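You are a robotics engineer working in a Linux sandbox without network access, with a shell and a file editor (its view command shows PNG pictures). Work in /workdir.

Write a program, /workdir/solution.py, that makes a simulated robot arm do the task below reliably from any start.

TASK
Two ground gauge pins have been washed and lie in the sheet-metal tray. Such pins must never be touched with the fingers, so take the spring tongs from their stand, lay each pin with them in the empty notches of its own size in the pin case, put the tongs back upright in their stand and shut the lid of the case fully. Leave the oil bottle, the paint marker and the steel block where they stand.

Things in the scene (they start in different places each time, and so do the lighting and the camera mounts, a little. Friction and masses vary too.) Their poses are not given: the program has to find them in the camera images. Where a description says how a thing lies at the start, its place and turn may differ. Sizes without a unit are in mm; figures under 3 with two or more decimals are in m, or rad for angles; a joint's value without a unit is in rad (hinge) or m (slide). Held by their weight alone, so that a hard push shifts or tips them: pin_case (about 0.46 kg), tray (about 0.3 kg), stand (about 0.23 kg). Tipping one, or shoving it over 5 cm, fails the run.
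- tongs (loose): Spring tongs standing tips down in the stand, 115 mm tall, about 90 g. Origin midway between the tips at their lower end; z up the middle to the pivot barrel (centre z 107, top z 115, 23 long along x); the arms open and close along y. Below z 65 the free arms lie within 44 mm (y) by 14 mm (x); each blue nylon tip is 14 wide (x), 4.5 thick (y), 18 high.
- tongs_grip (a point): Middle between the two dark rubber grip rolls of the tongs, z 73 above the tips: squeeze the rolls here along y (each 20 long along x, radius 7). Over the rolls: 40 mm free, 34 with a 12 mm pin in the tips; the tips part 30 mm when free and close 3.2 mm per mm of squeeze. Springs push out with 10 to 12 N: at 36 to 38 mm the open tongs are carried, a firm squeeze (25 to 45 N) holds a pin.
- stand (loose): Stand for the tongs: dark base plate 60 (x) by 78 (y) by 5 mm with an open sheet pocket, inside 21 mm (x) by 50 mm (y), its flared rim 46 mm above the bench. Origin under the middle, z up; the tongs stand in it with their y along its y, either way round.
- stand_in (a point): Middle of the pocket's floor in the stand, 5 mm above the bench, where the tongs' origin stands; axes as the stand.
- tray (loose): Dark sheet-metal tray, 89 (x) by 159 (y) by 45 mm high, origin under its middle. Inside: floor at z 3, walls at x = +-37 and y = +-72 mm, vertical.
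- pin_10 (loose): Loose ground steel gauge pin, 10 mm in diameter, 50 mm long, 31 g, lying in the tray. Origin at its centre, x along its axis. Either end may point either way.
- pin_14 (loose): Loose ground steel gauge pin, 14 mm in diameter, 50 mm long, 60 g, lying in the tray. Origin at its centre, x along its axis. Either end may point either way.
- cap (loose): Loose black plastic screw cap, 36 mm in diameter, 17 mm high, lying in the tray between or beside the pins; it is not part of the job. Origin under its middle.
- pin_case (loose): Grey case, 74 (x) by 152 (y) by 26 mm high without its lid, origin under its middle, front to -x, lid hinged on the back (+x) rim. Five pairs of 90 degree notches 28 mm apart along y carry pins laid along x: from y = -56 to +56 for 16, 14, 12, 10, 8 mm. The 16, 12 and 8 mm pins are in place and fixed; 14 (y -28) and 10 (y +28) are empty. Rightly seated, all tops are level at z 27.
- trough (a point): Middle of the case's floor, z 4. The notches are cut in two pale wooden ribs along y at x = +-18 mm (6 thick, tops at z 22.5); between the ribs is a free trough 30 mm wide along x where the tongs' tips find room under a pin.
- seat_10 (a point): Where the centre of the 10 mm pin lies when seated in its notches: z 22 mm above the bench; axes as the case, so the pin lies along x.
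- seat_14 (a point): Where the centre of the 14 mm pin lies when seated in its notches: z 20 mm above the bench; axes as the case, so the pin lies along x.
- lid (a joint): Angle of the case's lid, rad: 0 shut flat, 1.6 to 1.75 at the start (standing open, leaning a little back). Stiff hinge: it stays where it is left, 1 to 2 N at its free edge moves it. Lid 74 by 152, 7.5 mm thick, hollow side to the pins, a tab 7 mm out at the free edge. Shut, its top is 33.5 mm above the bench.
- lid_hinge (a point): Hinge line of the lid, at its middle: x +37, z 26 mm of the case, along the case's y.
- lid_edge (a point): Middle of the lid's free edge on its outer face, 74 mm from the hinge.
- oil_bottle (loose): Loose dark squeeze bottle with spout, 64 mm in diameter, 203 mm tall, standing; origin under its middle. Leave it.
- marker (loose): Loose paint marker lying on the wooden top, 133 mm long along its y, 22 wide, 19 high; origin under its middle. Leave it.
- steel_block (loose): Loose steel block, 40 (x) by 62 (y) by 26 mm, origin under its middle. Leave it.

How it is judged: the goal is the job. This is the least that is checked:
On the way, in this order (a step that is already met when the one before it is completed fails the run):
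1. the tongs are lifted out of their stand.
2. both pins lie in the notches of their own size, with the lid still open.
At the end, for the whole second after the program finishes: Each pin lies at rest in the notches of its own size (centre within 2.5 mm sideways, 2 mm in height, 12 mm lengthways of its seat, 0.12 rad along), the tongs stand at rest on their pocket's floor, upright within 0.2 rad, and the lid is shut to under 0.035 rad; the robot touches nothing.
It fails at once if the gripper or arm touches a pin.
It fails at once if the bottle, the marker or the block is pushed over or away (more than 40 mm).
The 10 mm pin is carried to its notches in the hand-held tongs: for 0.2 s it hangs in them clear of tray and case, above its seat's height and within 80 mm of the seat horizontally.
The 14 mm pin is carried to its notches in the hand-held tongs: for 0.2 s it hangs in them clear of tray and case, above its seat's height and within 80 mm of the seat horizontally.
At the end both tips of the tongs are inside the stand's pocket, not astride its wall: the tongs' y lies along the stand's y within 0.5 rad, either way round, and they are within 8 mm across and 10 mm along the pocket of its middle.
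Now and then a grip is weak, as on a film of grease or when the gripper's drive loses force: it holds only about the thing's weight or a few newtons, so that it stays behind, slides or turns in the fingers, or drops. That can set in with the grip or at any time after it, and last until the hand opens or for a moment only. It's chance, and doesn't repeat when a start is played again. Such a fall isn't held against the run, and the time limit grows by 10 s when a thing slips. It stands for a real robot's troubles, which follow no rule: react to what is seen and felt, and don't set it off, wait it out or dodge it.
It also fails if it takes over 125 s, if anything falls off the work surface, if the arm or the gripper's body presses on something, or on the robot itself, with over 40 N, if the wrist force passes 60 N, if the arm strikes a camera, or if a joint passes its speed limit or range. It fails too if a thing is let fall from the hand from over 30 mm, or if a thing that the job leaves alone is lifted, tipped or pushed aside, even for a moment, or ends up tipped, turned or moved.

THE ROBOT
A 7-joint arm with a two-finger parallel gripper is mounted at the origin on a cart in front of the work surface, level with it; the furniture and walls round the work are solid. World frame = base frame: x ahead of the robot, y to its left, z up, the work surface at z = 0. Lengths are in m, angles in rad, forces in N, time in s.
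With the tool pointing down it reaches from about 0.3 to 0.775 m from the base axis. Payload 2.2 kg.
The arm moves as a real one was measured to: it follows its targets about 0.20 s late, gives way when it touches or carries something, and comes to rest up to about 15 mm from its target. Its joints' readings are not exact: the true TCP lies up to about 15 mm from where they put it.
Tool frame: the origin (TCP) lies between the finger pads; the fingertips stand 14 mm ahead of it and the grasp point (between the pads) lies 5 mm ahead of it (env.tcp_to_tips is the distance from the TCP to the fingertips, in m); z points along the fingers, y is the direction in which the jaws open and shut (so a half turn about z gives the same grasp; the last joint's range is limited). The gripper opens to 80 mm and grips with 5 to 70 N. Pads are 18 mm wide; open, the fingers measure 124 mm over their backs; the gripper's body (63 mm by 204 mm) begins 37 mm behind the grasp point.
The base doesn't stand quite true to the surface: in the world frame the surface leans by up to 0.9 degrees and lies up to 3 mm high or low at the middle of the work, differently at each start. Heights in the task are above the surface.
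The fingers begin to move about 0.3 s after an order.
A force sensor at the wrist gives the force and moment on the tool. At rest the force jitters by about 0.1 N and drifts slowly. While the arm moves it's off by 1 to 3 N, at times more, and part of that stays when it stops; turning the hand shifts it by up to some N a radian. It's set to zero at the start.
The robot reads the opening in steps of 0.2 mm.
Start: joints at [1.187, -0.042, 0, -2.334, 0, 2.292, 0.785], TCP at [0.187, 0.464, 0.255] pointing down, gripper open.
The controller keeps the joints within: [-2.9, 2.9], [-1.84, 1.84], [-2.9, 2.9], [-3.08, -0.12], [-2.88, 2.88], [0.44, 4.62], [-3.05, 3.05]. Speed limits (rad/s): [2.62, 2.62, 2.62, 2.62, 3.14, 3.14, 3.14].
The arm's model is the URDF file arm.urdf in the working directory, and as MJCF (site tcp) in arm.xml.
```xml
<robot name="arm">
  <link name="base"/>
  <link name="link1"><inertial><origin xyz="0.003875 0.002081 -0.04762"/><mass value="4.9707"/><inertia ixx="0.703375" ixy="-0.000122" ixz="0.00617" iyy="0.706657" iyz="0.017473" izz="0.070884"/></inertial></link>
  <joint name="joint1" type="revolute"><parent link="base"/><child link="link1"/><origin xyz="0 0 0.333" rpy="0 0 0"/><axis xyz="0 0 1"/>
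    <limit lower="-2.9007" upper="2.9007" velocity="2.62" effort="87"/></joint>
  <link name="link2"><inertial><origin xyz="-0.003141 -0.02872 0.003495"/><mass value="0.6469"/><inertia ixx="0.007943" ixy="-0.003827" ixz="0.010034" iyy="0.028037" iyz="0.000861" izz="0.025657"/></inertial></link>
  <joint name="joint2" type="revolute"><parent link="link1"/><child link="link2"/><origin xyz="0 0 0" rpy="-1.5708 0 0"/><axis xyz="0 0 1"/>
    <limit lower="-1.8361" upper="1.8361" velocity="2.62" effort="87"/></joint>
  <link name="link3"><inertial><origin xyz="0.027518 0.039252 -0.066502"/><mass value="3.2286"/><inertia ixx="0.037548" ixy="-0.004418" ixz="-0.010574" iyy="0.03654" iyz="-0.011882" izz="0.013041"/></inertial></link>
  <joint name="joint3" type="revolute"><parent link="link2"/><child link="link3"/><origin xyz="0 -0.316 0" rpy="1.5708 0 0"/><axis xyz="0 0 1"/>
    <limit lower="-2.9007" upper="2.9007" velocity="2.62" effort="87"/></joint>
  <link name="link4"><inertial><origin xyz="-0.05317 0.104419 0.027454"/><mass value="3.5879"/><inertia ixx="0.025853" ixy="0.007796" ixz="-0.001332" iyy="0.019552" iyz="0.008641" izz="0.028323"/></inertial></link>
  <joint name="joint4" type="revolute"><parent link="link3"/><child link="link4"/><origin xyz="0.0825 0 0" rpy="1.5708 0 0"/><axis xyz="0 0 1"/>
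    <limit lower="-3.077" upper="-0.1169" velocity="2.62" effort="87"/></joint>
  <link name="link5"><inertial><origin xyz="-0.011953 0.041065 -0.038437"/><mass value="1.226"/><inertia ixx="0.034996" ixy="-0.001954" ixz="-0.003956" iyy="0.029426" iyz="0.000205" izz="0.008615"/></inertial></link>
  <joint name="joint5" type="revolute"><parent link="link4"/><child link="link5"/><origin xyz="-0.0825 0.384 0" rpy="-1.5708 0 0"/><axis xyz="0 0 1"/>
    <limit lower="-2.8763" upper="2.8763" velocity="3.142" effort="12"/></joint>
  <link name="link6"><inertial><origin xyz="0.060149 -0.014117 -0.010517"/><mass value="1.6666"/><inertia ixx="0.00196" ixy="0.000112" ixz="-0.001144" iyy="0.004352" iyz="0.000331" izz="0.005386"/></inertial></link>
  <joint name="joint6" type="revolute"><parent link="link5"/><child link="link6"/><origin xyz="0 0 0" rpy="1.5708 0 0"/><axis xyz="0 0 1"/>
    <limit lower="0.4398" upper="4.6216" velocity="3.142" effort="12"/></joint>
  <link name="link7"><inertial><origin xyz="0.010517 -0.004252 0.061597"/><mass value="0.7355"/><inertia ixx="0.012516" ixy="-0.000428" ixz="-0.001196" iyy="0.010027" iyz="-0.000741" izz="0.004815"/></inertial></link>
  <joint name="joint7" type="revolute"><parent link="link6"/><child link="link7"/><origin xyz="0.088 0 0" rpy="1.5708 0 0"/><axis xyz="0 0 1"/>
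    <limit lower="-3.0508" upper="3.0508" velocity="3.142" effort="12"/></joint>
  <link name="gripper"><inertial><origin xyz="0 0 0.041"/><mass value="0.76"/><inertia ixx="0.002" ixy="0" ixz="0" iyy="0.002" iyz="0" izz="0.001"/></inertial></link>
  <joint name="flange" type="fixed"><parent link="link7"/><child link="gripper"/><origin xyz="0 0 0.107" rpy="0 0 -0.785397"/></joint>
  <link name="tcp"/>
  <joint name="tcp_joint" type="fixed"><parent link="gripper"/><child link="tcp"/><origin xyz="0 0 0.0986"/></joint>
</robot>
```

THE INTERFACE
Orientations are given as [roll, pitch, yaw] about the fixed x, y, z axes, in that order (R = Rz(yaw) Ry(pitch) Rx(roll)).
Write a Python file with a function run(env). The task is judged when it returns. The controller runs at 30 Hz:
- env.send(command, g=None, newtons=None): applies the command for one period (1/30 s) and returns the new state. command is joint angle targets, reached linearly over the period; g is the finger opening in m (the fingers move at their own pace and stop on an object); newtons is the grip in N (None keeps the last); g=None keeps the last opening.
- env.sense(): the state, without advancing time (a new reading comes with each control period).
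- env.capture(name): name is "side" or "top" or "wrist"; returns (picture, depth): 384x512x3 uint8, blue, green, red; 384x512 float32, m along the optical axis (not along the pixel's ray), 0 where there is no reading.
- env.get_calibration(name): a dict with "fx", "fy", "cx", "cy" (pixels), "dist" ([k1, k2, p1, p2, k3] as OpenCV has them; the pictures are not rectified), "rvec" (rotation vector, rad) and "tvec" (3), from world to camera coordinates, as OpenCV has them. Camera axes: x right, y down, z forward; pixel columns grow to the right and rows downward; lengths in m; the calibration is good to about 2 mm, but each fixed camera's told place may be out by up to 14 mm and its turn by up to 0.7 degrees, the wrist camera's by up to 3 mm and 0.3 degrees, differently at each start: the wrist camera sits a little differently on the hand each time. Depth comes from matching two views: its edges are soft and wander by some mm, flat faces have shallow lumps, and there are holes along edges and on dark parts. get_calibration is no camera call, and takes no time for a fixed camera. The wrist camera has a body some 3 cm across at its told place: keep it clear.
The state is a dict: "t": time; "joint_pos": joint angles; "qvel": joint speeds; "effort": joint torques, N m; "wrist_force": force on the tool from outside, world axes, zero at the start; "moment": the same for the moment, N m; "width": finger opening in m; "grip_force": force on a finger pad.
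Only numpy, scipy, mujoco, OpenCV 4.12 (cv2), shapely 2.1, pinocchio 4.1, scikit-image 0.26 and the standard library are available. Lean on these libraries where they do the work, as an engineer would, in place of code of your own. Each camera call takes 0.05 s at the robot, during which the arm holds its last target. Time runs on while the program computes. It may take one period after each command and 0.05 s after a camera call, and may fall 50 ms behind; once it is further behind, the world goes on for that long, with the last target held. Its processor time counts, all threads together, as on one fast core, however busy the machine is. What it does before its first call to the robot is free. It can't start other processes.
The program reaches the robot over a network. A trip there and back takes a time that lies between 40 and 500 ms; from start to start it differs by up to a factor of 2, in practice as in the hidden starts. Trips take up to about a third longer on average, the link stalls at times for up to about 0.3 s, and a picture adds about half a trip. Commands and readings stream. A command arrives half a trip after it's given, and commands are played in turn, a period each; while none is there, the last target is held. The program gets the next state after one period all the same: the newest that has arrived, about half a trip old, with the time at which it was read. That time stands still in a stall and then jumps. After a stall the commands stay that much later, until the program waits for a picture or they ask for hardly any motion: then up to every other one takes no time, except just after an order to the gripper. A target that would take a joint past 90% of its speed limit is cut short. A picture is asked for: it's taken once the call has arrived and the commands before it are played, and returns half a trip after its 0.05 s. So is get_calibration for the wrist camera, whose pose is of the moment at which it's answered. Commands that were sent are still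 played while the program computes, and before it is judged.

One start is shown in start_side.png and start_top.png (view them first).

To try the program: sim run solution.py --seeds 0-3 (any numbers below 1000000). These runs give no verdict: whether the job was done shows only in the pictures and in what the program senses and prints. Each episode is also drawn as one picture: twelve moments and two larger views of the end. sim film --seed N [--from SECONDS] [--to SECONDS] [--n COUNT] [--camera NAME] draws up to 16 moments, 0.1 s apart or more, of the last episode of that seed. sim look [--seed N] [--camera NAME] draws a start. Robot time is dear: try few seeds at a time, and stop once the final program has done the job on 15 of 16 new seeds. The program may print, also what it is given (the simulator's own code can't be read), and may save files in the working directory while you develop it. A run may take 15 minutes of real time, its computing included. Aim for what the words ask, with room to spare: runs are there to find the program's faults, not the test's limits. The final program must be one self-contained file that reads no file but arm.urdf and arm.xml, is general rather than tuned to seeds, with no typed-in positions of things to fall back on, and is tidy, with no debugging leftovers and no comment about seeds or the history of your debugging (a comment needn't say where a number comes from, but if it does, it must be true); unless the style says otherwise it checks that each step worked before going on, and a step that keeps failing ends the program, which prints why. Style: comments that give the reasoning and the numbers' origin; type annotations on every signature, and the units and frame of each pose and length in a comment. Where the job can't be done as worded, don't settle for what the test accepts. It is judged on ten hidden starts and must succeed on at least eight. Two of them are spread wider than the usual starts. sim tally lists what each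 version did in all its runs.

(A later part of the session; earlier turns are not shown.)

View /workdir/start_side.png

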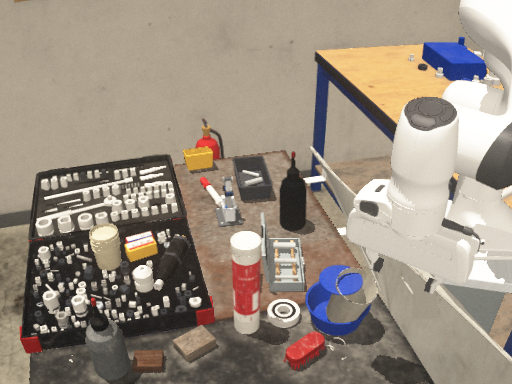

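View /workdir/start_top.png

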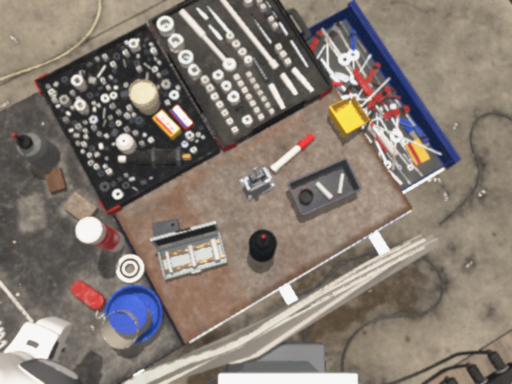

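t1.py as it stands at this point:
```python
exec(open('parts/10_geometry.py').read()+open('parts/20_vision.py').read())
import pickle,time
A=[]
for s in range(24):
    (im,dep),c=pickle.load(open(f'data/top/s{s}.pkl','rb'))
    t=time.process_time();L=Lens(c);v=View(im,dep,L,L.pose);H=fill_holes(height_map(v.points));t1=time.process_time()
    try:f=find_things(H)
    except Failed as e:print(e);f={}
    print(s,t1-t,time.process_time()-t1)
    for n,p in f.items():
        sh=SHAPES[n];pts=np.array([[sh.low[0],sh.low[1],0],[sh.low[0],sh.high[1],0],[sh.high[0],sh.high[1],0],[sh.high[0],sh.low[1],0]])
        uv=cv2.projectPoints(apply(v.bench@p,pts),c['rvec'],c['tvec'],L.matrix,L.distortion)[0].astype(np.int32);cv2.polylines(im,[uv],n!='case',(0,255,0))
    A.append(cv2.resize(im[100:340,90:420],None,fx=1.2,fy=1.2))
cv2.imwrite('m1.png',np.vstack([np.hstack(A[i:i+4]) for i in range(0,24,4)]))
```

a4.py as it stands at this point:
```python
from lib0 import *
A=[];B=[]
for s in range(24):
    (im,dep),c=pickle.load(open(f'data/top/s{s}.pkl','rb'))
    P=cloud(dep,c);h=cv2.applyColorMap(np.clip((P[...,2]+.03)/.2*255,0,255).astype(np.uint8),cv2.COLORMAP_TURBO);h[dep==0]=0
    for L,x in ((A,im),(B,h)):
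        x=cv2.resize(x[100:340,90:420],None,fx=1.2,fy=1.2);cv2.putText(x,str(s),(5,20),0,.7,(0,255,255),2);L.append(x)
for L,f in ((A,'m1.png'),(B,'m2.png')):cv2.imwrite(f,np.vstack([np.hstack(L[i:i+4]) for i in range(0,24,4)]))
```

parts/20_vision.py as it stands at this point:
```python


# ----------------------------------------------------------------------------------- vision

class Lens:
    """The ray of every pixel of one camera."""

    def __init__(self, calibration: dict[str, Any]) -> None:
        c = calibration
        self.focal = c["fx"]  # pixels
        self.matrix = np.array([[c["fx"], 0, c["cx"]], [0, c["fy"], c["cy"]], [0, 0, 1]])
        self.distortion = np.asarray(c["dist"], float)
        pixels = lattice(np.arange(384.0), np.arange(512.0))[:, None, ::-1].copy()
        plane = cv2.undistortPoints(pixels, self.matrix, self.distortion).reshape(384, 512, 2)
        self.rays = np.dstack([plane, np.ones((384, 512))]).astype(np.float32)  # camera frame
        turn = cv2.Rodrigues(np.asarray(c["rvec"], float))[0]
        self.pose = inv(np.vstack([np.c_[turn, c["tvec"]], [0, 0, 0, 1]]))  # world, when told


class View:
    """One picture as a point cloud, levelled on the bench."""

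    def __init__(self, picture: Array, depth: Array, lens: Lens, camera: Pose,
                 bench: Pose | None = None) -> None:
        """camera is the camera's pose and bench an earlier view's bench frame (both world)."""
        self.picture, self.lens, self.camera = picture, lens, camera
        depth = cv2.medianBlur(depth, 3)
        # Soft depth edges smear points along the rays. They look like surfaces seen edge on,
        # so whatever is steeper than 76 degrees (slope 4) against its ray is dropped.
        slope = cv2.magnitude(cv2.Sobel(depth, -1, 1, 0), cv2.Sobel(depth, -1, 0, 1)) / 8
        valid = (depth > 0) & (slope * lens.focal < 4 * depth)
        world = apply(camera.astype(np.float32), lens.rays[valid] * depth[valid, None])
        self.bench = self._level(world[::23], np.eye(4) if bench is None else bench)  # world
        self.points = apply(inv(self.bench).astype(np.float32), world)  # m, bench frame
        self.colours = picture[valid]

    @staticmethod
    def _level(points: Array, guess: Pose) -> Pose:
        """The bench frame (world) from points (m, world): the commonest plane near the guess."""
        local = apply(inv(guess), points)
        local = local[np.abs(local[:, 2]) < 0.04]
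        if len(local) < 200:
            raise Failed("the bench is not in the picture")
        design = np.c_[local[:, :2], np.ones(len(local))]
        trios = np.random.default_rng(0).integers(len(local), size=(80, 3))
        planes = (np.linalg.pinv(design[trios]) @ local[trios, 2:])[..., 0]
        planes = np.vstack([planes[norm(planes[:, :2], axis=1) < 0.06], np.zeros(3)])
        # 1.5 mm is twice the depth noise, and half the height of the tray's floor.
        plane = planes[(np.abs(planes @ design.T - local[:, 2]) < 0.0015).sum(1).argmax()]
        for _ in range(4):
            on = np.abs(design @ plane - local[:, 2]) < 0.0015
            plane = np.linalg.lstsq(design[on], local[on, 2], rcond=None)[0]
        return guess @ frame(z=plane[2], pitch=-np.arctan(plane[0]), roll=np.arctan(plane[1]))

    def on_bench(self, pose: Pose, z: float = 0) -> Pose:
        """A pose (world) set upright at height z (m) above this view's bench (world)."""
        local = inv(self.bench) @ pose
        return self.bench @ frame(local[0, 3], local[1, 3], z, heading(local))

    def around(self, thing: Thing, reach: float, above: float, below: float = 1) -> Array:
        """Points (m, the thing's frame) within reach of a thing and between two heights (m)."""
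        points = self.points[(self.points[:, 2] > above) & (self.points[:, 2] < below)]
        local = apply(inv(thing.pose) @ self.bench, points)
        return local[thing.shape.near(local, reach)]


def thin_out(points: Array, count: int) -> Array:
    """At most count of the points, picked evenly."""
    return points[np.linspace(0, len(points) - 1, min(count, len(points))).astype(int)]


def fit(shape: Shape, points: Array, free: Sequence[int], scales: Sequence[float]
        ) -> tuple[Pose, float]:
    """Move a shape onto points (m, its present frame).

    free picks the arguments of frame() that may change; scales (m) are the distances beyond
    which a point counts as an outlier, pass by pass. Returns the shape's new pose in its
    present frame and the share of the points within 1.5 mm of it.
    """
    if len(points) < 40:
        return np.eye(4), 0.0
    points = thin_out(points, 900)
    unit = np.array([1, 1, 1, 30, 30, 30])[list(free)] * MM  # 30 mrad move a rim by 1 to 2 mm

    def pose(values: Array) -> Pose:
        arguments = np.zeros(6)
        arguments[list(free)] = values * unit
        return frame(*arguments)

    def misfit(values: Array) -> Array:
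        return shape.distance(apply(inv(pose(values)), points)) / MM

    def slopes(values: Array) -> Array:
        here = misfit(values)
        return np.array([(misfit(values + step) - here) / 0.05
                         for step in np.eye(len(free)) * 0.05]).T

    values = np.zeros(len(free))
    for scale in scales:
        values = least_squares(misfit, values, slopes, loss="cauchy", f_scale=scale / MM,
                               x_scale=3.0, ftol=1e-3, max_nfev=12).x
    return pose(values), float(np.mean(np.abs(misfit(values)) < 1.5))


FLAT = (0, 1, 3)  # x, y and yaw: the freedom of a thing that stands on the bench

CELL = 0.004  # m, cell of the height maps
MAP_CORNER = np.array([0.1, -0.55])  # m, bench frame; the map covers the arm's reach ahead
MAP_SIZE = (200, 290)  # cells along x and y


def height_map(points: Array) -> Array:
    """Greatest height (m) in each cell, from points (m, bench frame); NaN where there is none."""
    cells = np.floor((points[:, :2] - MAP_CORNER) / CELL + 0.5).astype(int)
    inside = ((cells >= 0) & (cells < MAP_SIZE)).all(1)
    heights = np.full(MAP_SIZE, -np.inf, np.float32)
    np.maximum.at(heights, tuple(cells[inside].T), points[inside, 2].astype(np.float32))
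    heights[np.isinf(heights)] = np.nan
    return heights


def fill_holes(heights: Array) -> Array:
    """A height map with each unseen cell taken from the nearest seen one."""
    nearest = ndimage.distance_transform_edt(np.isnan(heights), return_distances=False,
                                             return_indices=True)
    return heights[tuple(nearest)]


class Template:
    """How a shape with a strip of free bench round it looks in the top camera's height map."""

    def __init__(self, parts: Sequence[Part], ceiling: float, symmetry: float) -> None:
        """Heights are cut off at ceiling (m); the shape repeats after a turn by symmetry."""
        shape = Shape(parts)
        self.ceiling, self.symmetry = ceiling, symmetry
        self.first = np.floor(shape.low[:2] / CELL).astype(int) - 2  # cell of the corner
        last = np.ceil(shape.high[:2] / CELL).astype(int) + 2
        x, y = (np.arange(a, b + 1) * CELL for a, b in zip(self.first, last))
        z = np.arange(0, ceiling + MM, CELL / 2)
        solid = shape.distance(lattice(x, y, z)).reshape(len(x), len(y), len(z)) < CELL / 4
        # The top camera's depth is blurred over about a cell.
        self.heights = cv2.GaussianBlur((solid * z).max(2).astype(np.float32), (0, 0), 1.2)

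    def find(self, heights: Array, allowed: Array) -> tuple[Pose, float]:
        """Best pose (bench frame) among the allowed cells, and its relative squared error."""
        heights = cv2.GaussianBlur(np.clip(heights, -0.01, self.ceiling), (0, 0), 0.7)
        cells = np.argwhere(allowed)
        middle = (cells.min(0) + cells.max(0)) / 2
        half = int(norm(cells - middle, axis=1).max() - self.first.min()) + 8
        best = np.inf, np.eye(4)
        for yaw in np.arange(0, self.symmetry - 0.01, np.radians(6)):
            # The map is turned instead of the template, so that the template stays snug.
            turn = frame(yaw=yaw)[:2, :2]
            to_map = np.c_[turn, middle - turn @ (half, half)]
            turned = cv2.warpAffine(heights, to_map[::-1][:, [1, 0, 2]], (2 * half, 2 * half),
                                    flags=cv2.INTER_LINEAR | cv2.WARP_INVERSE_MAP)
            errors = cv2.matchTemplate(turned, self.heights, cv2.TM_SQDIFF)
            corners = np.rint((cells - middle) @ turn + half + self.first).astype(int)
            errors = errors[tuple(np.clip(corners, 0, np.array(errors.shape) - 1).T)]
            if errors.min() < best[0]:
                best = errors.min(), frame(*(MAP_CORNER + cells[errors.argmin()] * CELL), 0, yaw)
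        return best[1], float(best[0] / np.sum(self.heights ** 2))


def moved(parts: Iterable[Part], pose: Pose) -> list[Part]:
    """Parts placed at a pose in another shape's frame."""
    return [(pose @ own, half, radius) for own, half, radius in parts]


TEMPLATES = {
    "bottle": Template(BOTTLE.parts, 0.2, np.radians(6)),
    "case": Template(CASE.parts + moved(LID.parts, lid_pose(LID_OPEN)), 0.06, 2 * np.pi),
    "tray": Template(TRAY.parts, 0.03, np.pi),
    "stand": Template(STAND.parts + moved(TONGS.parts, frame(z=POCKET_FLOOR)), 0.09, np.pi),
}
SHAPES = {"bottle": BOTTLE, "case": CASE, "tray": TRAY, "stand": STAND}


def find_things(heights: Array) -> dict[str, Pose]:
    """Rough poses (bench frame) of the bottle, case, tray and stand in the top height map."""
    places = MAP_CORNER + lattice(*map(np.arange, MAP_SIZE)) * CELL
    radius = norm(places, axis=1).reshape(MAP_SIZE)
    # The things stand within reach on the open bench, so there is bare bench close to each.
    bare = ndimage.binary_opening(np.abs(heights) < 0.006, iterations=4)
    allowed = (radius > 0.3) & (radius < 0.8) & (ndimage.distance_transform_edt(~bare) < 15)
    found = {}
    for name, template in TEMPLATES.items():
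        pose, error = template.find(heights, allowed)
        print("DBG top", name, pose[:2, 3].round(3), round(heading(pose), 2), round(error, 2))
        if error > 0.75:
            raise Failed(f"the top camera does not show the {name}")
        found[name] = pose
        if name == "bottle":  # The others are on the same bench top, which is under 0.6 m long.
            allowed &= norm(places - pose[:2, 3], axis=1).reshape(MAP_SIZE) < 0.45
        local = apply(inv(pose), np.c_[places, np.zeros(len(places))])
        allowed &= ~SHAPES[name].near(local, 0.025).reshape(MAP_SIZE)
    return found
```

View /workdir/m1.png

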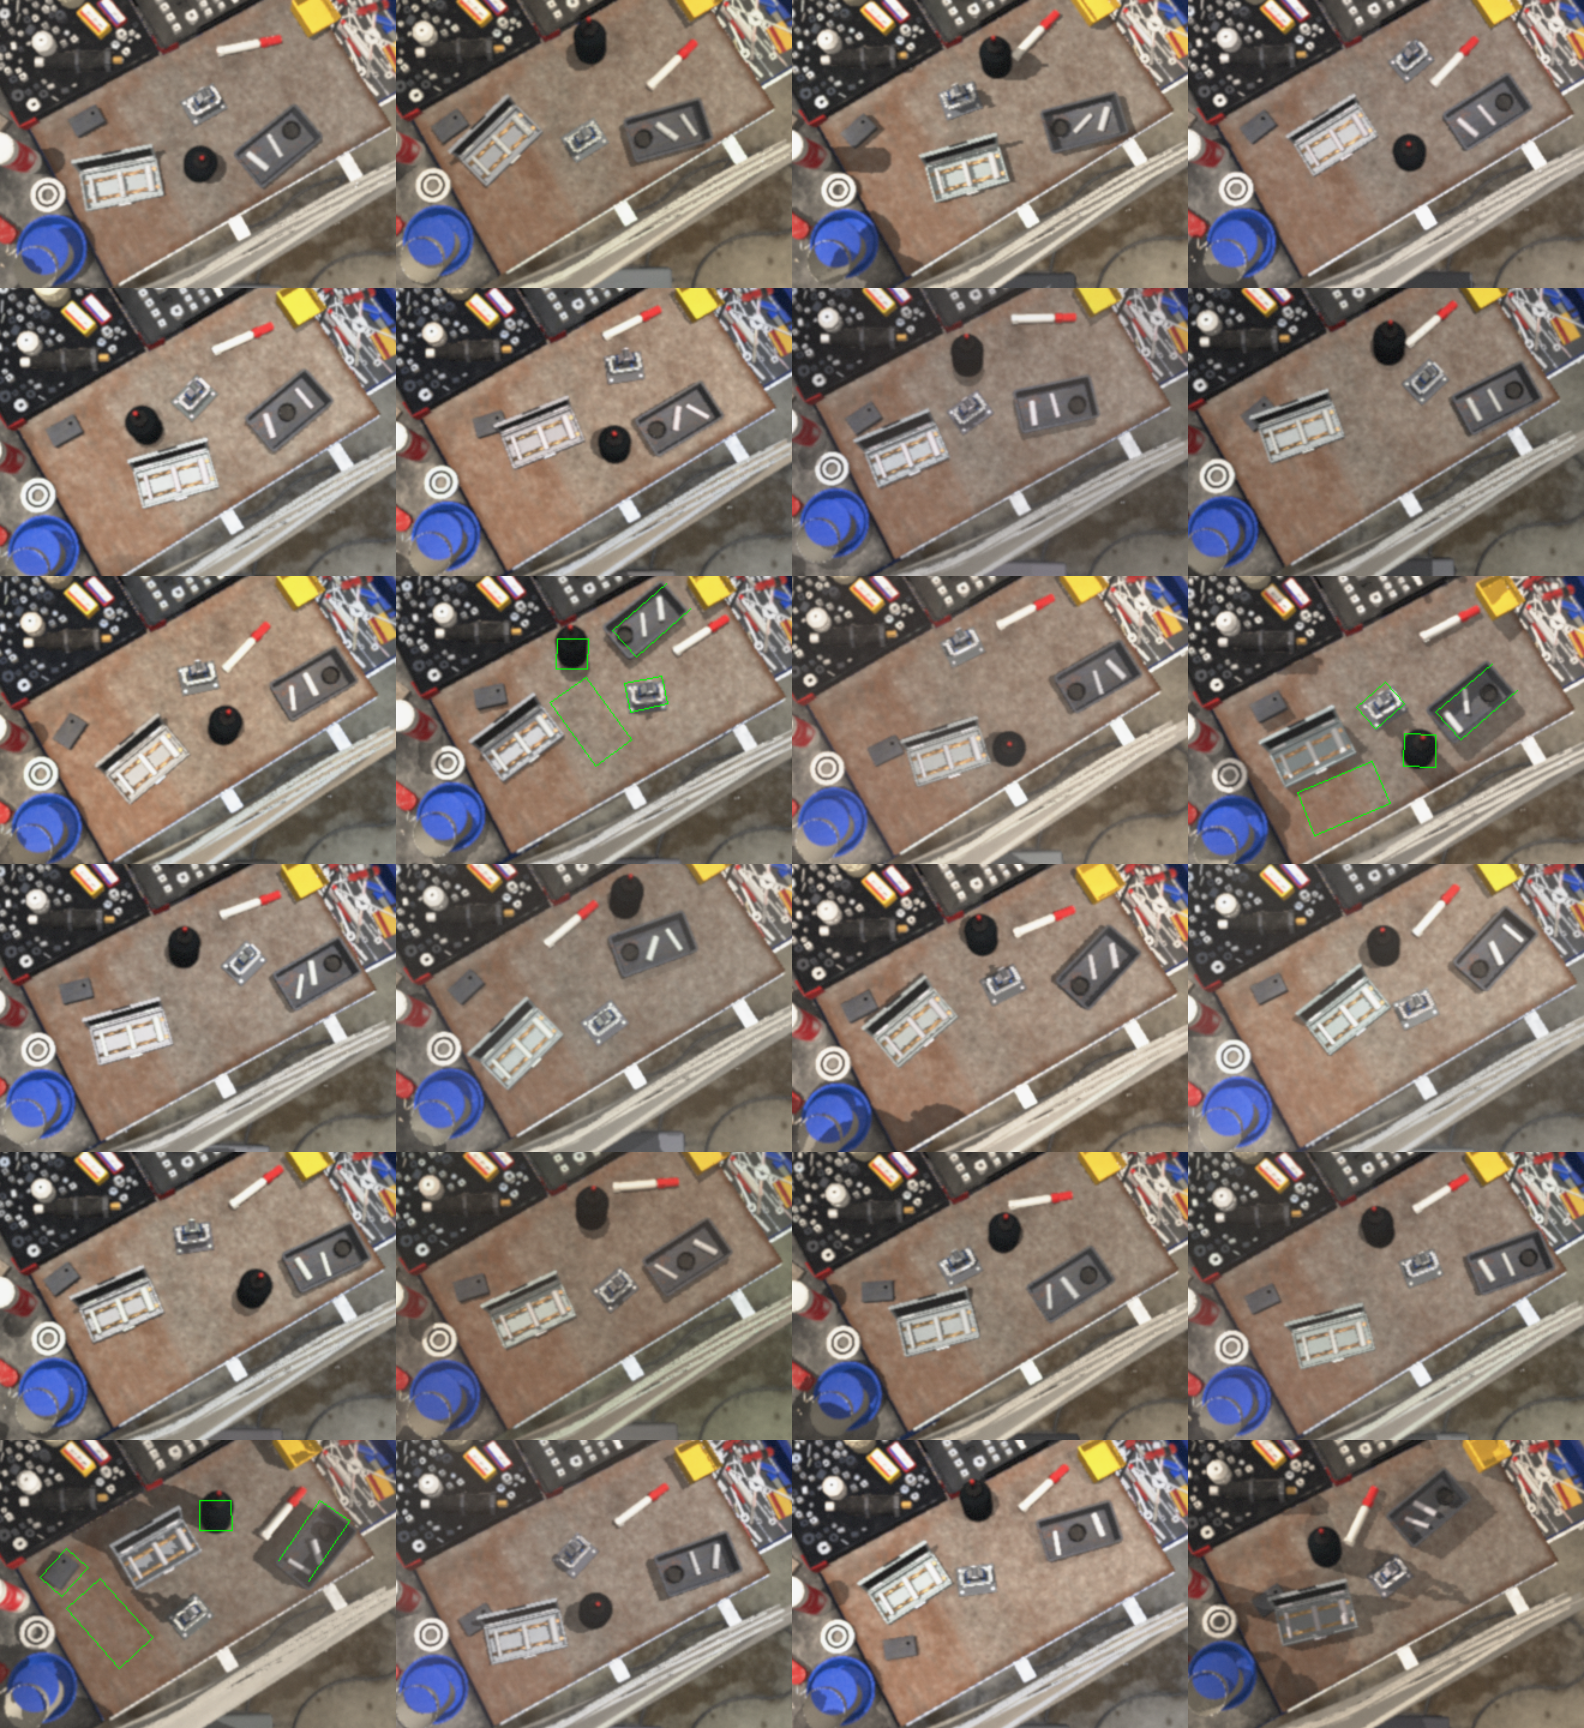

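```bash
cd /workdir; cat > t2.py <<'E'
exec(open('parts/10_geometry.py').read()+open('parts/20_vision.py').read())
import pickle,time
cm=lambda H:cv2.applyColorMap(np.clip((np.nan_to_num(H,nan=-1)+.01)/.12*255,0,255).astype(np.uint8),cv2.COLORMAP_TURBO)
A=[]
for s in (0,5,20):
    (im,dep),c=pickle.load(open(f'data/top/s{s}.pkl','rb'))
    L=Lens(c);v=View(im,dep,L,L.pose);H0=height_map(v.points);H=fill_holes(H0)
    x=0
    for t in TEMPLATES.values():
        h=t.heights;H0[50:50+h.shape[0],70+x:70+x+h.shape[1]]=h;x+=h.shape[1]
    A.append(np.hstack([cm(H0)[50:170,70:240],cm(H)[50:170,70:240]]))
cv2.imwrite('m1.png',cv2.resize(np.vstack(A),None,fx=4.5,fy=4.5,interpolation=0))
E
python t2.py
```

View /workdir/m1.png

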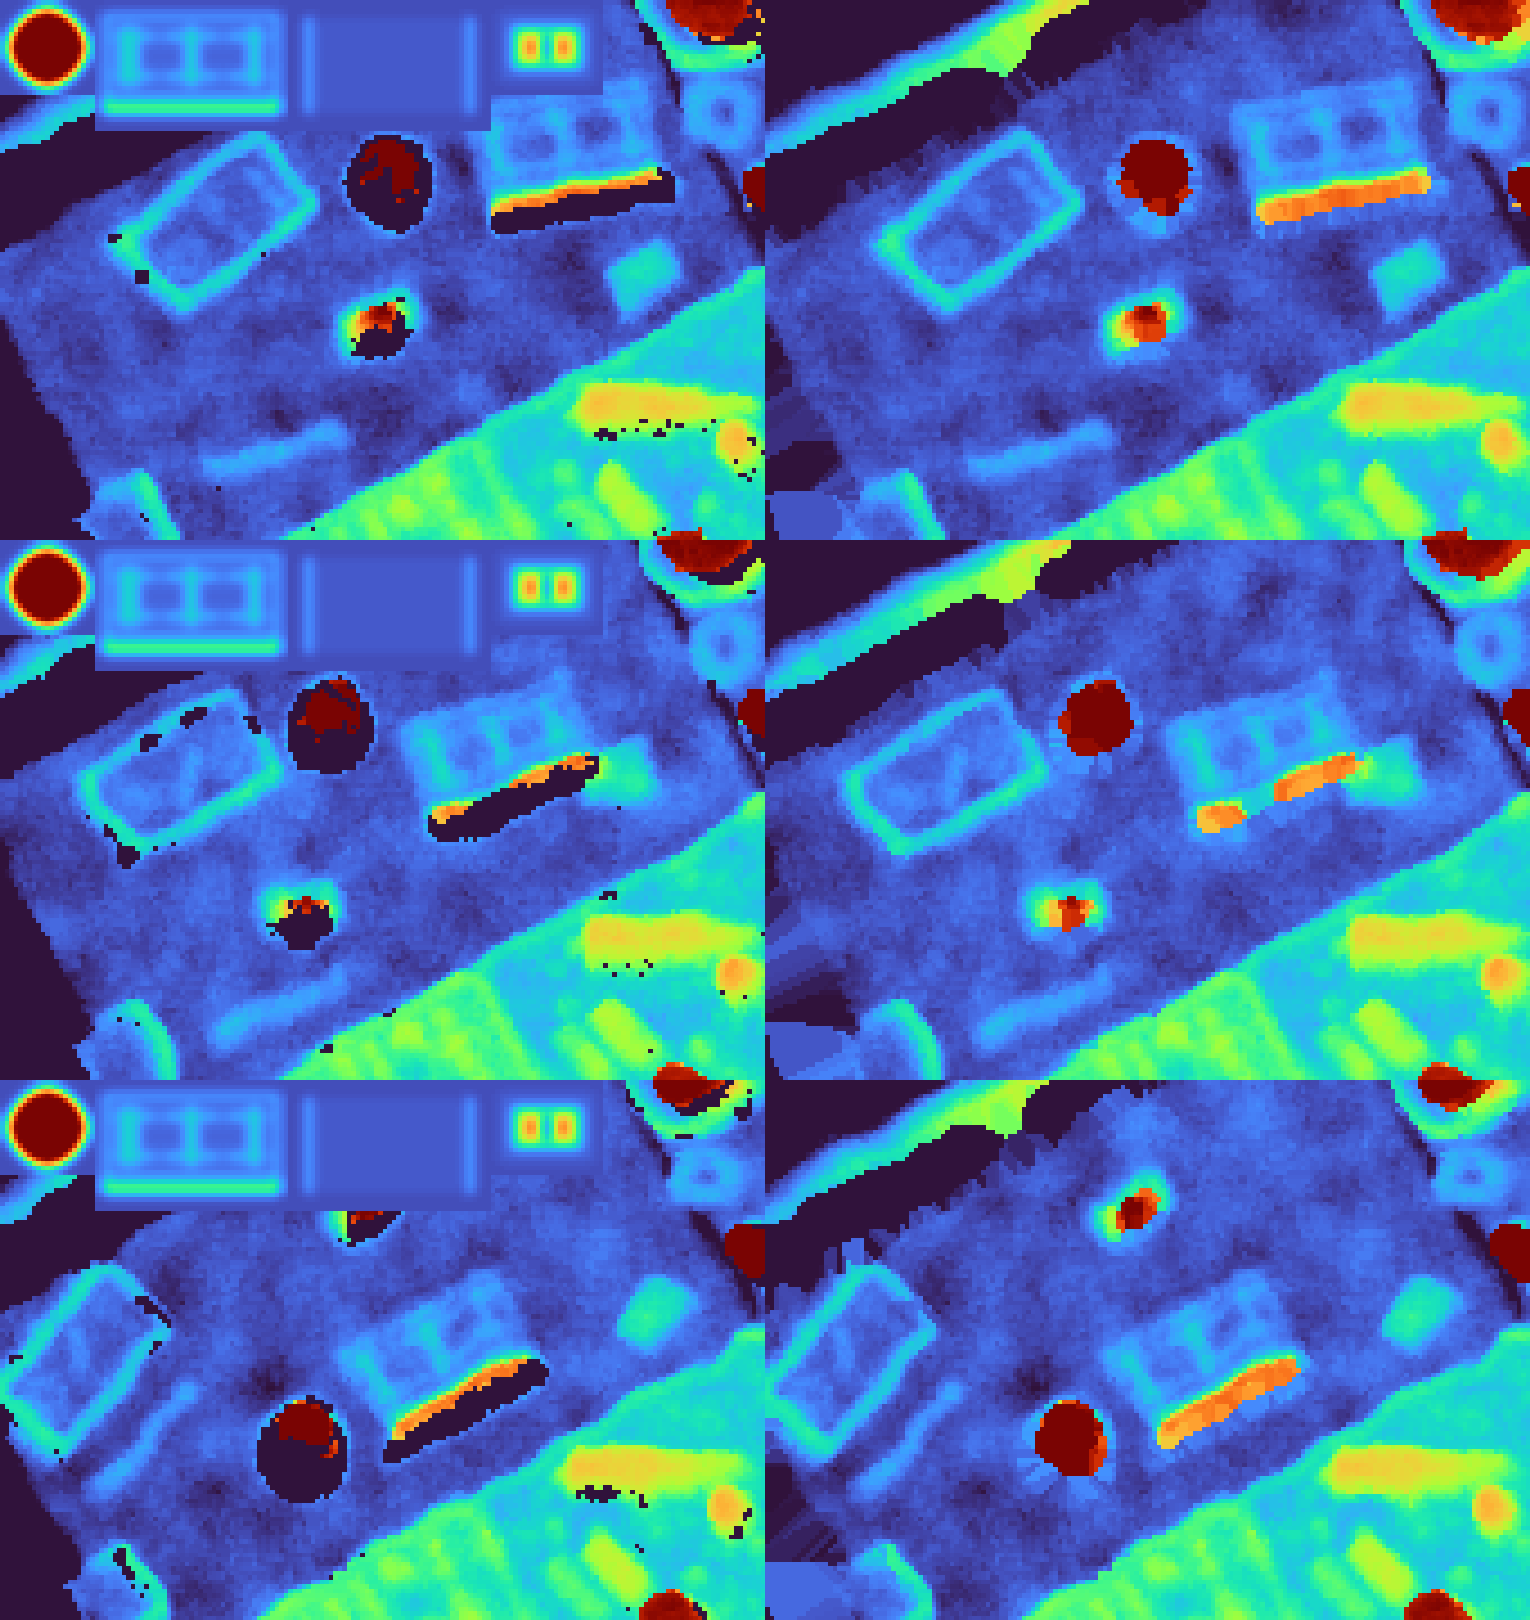

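```bash
cd /workdir; python - <<'E'
s=open('parts/20_vision.py').read()
s=s.replace("""        z = np.arange(0, ceiling + MM, CELL / 2)
        solid = shape.distance(lattice(x, y, z)).reshape(len(x), len(y), len(z)) < CELL / 4
        # The top camera's depth is blurred over about a cell.
        self.heights = cv2.GaussianBlur((solid * z).max(2).astype(np.float32), (0, 0), 1.2)
""","""        z = np.arange(0, shape.high[2], CELL / 2)
        solid = shape.distance(lattice(x, y, z)).reshape(len(x), len(y), len(z)) < CELL * 0.6
        # The top camera's depth is blurred over about a cell and a half.
        blurred = cv2.GaussianBlur((solid * z).max(2).astype(np.float32), (0, 0), 1.5)
        self.heights = np.minimum(blurred, np.float32(ceiling))
""").replace("lid_pose(LID_OPEN)), 0.06,","lid_pose(LID_OPEN)), 0.07,")
open('parts/20_vision.py','w').write(s)
E
OMP_NUM_THREADS=1 python t1.py | sed 's/DBG top//g' | paste - - - - -
```

View /workdir/m1.png

```text
 bottle [0.452 0.074] 0.0 0.04	 case [0.428 0.234] 0.21 0.07	 tray [ 0.496 -0.082] 0.63 0.13	 stand [0.584 0.066] 0.42 0.02	0 0.07254160500000006 0.872794523
 bottle [0.656 0.078] 0.0 0.03	 case [0.456 0.258] 0.73 0.14	 tray [ 0.48  -0.078] 0.31 0.13	 stand [0.468 0.094] 0.52 0.09	1 0.07864415599999974 0.8198491720000001
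 bottle [0.652 0.05 ] 0.0 0.05	 case [0.424 0.118] 0.21 0.09	 tray [ 0.524 -0.122] 0.21 0.22	 stand [0.58 0.13] 0.0 0.11	2 0.07228266100000003 0.9155172939999998
 bottle [0.456 0.018] 0.0 0.04	 case [0.484 0.158] 0.52 0.09	 tray [ 0.536 -0.142] 0.52 0.14	 stand [0.652 0.006] 0.84 0.04	3 0.09258775399999974 1.0361406760000005
 bottle [0.504 0.166] 0.0 0.06	 case [0.404 0.11 ] 0.21 0.1	 tray [ 0.532 -0.122] 0.63 0.13	 stand [0.572 0.066] 0.73 0.11	4 0.10577587600000005 1.0947560689999998
 bottle [0.456 0.022] 0.0 0.04	 case [0.476 0.166] 0.42 0.13	 tray [ 0.508 -0.11 ] 0.52 0.17	 stand [ 0.628 -0.006] 0.1 0.07	5 0.0922112420000003 0.9646728929999995
 bottle [0.616 0.098] 0.0 0.05	 case [0.424 0.222] 0.42 0.17	 tray [ 0.524 -0.078] 0.21 0.14	 stand [0.512 0.09 ] 0.63 0.07	6 0.07284177300000039 0.7993012860000004
 bottle [0.648 0.034] 0.0 0.08	 case [0.476 0.21 ] 0.31 0.09	 tray [ 0.54  -0.178] 0.42 0.14	 stand [ 0.576 -0.042] 0.73 0.12	7 0.07166341400000142 0.8041087429999987
 bottle [ 0.472 -0.002] 0.0 0.04	 case [0.404 0.158] 0.63 0.12	 tray [ 0.552 -0.182] 0.52 0.19	 stand [0.58 0.05] 0.21 0.08	8 0.07968950399999919 0.9083323360000009
 bottle [0.632 0.13 ] 0.0 0.04	 case [0.448 0.23 ] 0.63 0.15	 tray [ 0.7   -0.018] 0.73 0.19	 stand [ 0.548 -0.022] 0.1 0.12	9 0.059575497000000865 0.9633319030000003
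 bottle [0.416 0.01 ] 0.0 0.07	 case [0.408 0.138] 0.31 0.12	 tray [ 0.56 -0.17] 0.52 0.17	 stand [0.64  0.102] 0.31 0.07	10 0.07841415300000065 0.7884704629999995
 bottle [ 0.428 -0.002] 0.0 0.03	 case [0.424 0.214] 0.52 0.13	 tray [ 0.524 -0.098] 0.73 0.13	 stand [0.52  0.074] 0.52 0.07	11 0.05804205799999984 0.8156100590000008
 bottle [0.604 0.09 ] 0.0 0.08	 case [0.424 0.198] 0.31 0.07	 tray [ 0.56  -0.174] 0.52 0.15	 stand [ 0.588 -0.03 ] 0.84 0.08	12 0.07241332600000128 0.9330831709999998
 bottle [0.692 0.014] 0.0 0.04	 case [0.404 0.226] 0.73 0.14	 tray [ 0.6   -0.038] 0.31 0.1	 stand [0.452 0.058] 0.73 0.09	13 0.07821423700000096 0.8050771230000002
 bottle [0.64  0.098] 0.0 0.04	 case [0.464 0.226] 0.73 0.11	 tray [ 0.58  -0.138] 0.84 0.16	 stand [0.552 0.054] 0.52 0.09	14 0.055687208000000155 0.84691969
 bottle [0.6   0.086] 0.0 0.06	 case [0.472 0.158] 0.63 0.3	 tray [ 0.6   -0.142] 0.84 0.12	 stand [0.484 0.022] 0.31 0.07	15 0.07327990600000156 0.7983111729999983
 bottle [ 0.476 -0.05 ] 0.0 0.05	 case [0.444 0.222] 0.31 0.14	 tray [ 0.544 -0.198] 0.42 0.28	 stand [0.596 0.07 ] 0.1 0.16	16 0.05994946899999931 0.7405953690000011
 bottle [0.628 0.078] 0.0 0.03	 case [0.424 0.198] 0.31 0.13	 tray [ 0.528 -0.11 ] 0.52 0.12	 stand [0.472 0.03 ] 0.42 0.1	17 0.07900084499999949 0.9505045950000017
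 bottle [0.612 0.054] 0.0 0.07	 case [0.424 0.194] 0.21 0.13	 tray [ 0.508 -0.078] 0.52 0.15	 stand [0.552 0.146] 0.42 0.09	18 0.08445196499999952 0.8955637050000007
 bottle [0.628 0.082] 0.0 0.06	 case [0.408 0.19 ] 0.21 0.06	 tray [ 0.56  -0.178] 0.31 0.17	 stand [0.56  0.006] 0.52 0.09	19 0.061458125999998 0.7814770770000017
 bottle [ 0.616 -0.002] 0.0 0.04	 case [0.544 0.114] 0.52 0.13	 tray [ 0.548 -0.198] 0.84 0.17	 stand [0.416 0.054] 0.63 0.04	20 0.08328159499999899 0.9016951599999992
 bottle [0.456 0.058] 0.0 0.03	 case [0.404 0.198] 0.21 0.1	 tray [ 0.556 -0.15 ] 0.42 0.12	 stand [0.576 0.102] 0.94 0.04	21 0.08168819100000135 0.9435503199999999
 bottle [0.66 0.09] 0.0 0.03	 case [0.484 0.226] 0.63 0.13	 tray [ 0.6   -0.122] 0.21 0.17	 stand [0.508 0.094] 0.1 0.04	22 0.08416839399999887 0.7800866100000015
 bottle [0.544 0.154] 0.0 0.03	 case [0.404 0.178] 0.21 0.1	 tray [ 0.628 -0.05 ] 0.73 0.14	 stand [0.496 0.026] 0.63 0.11	23 0.05764558999999991 0.9971147350000003
```

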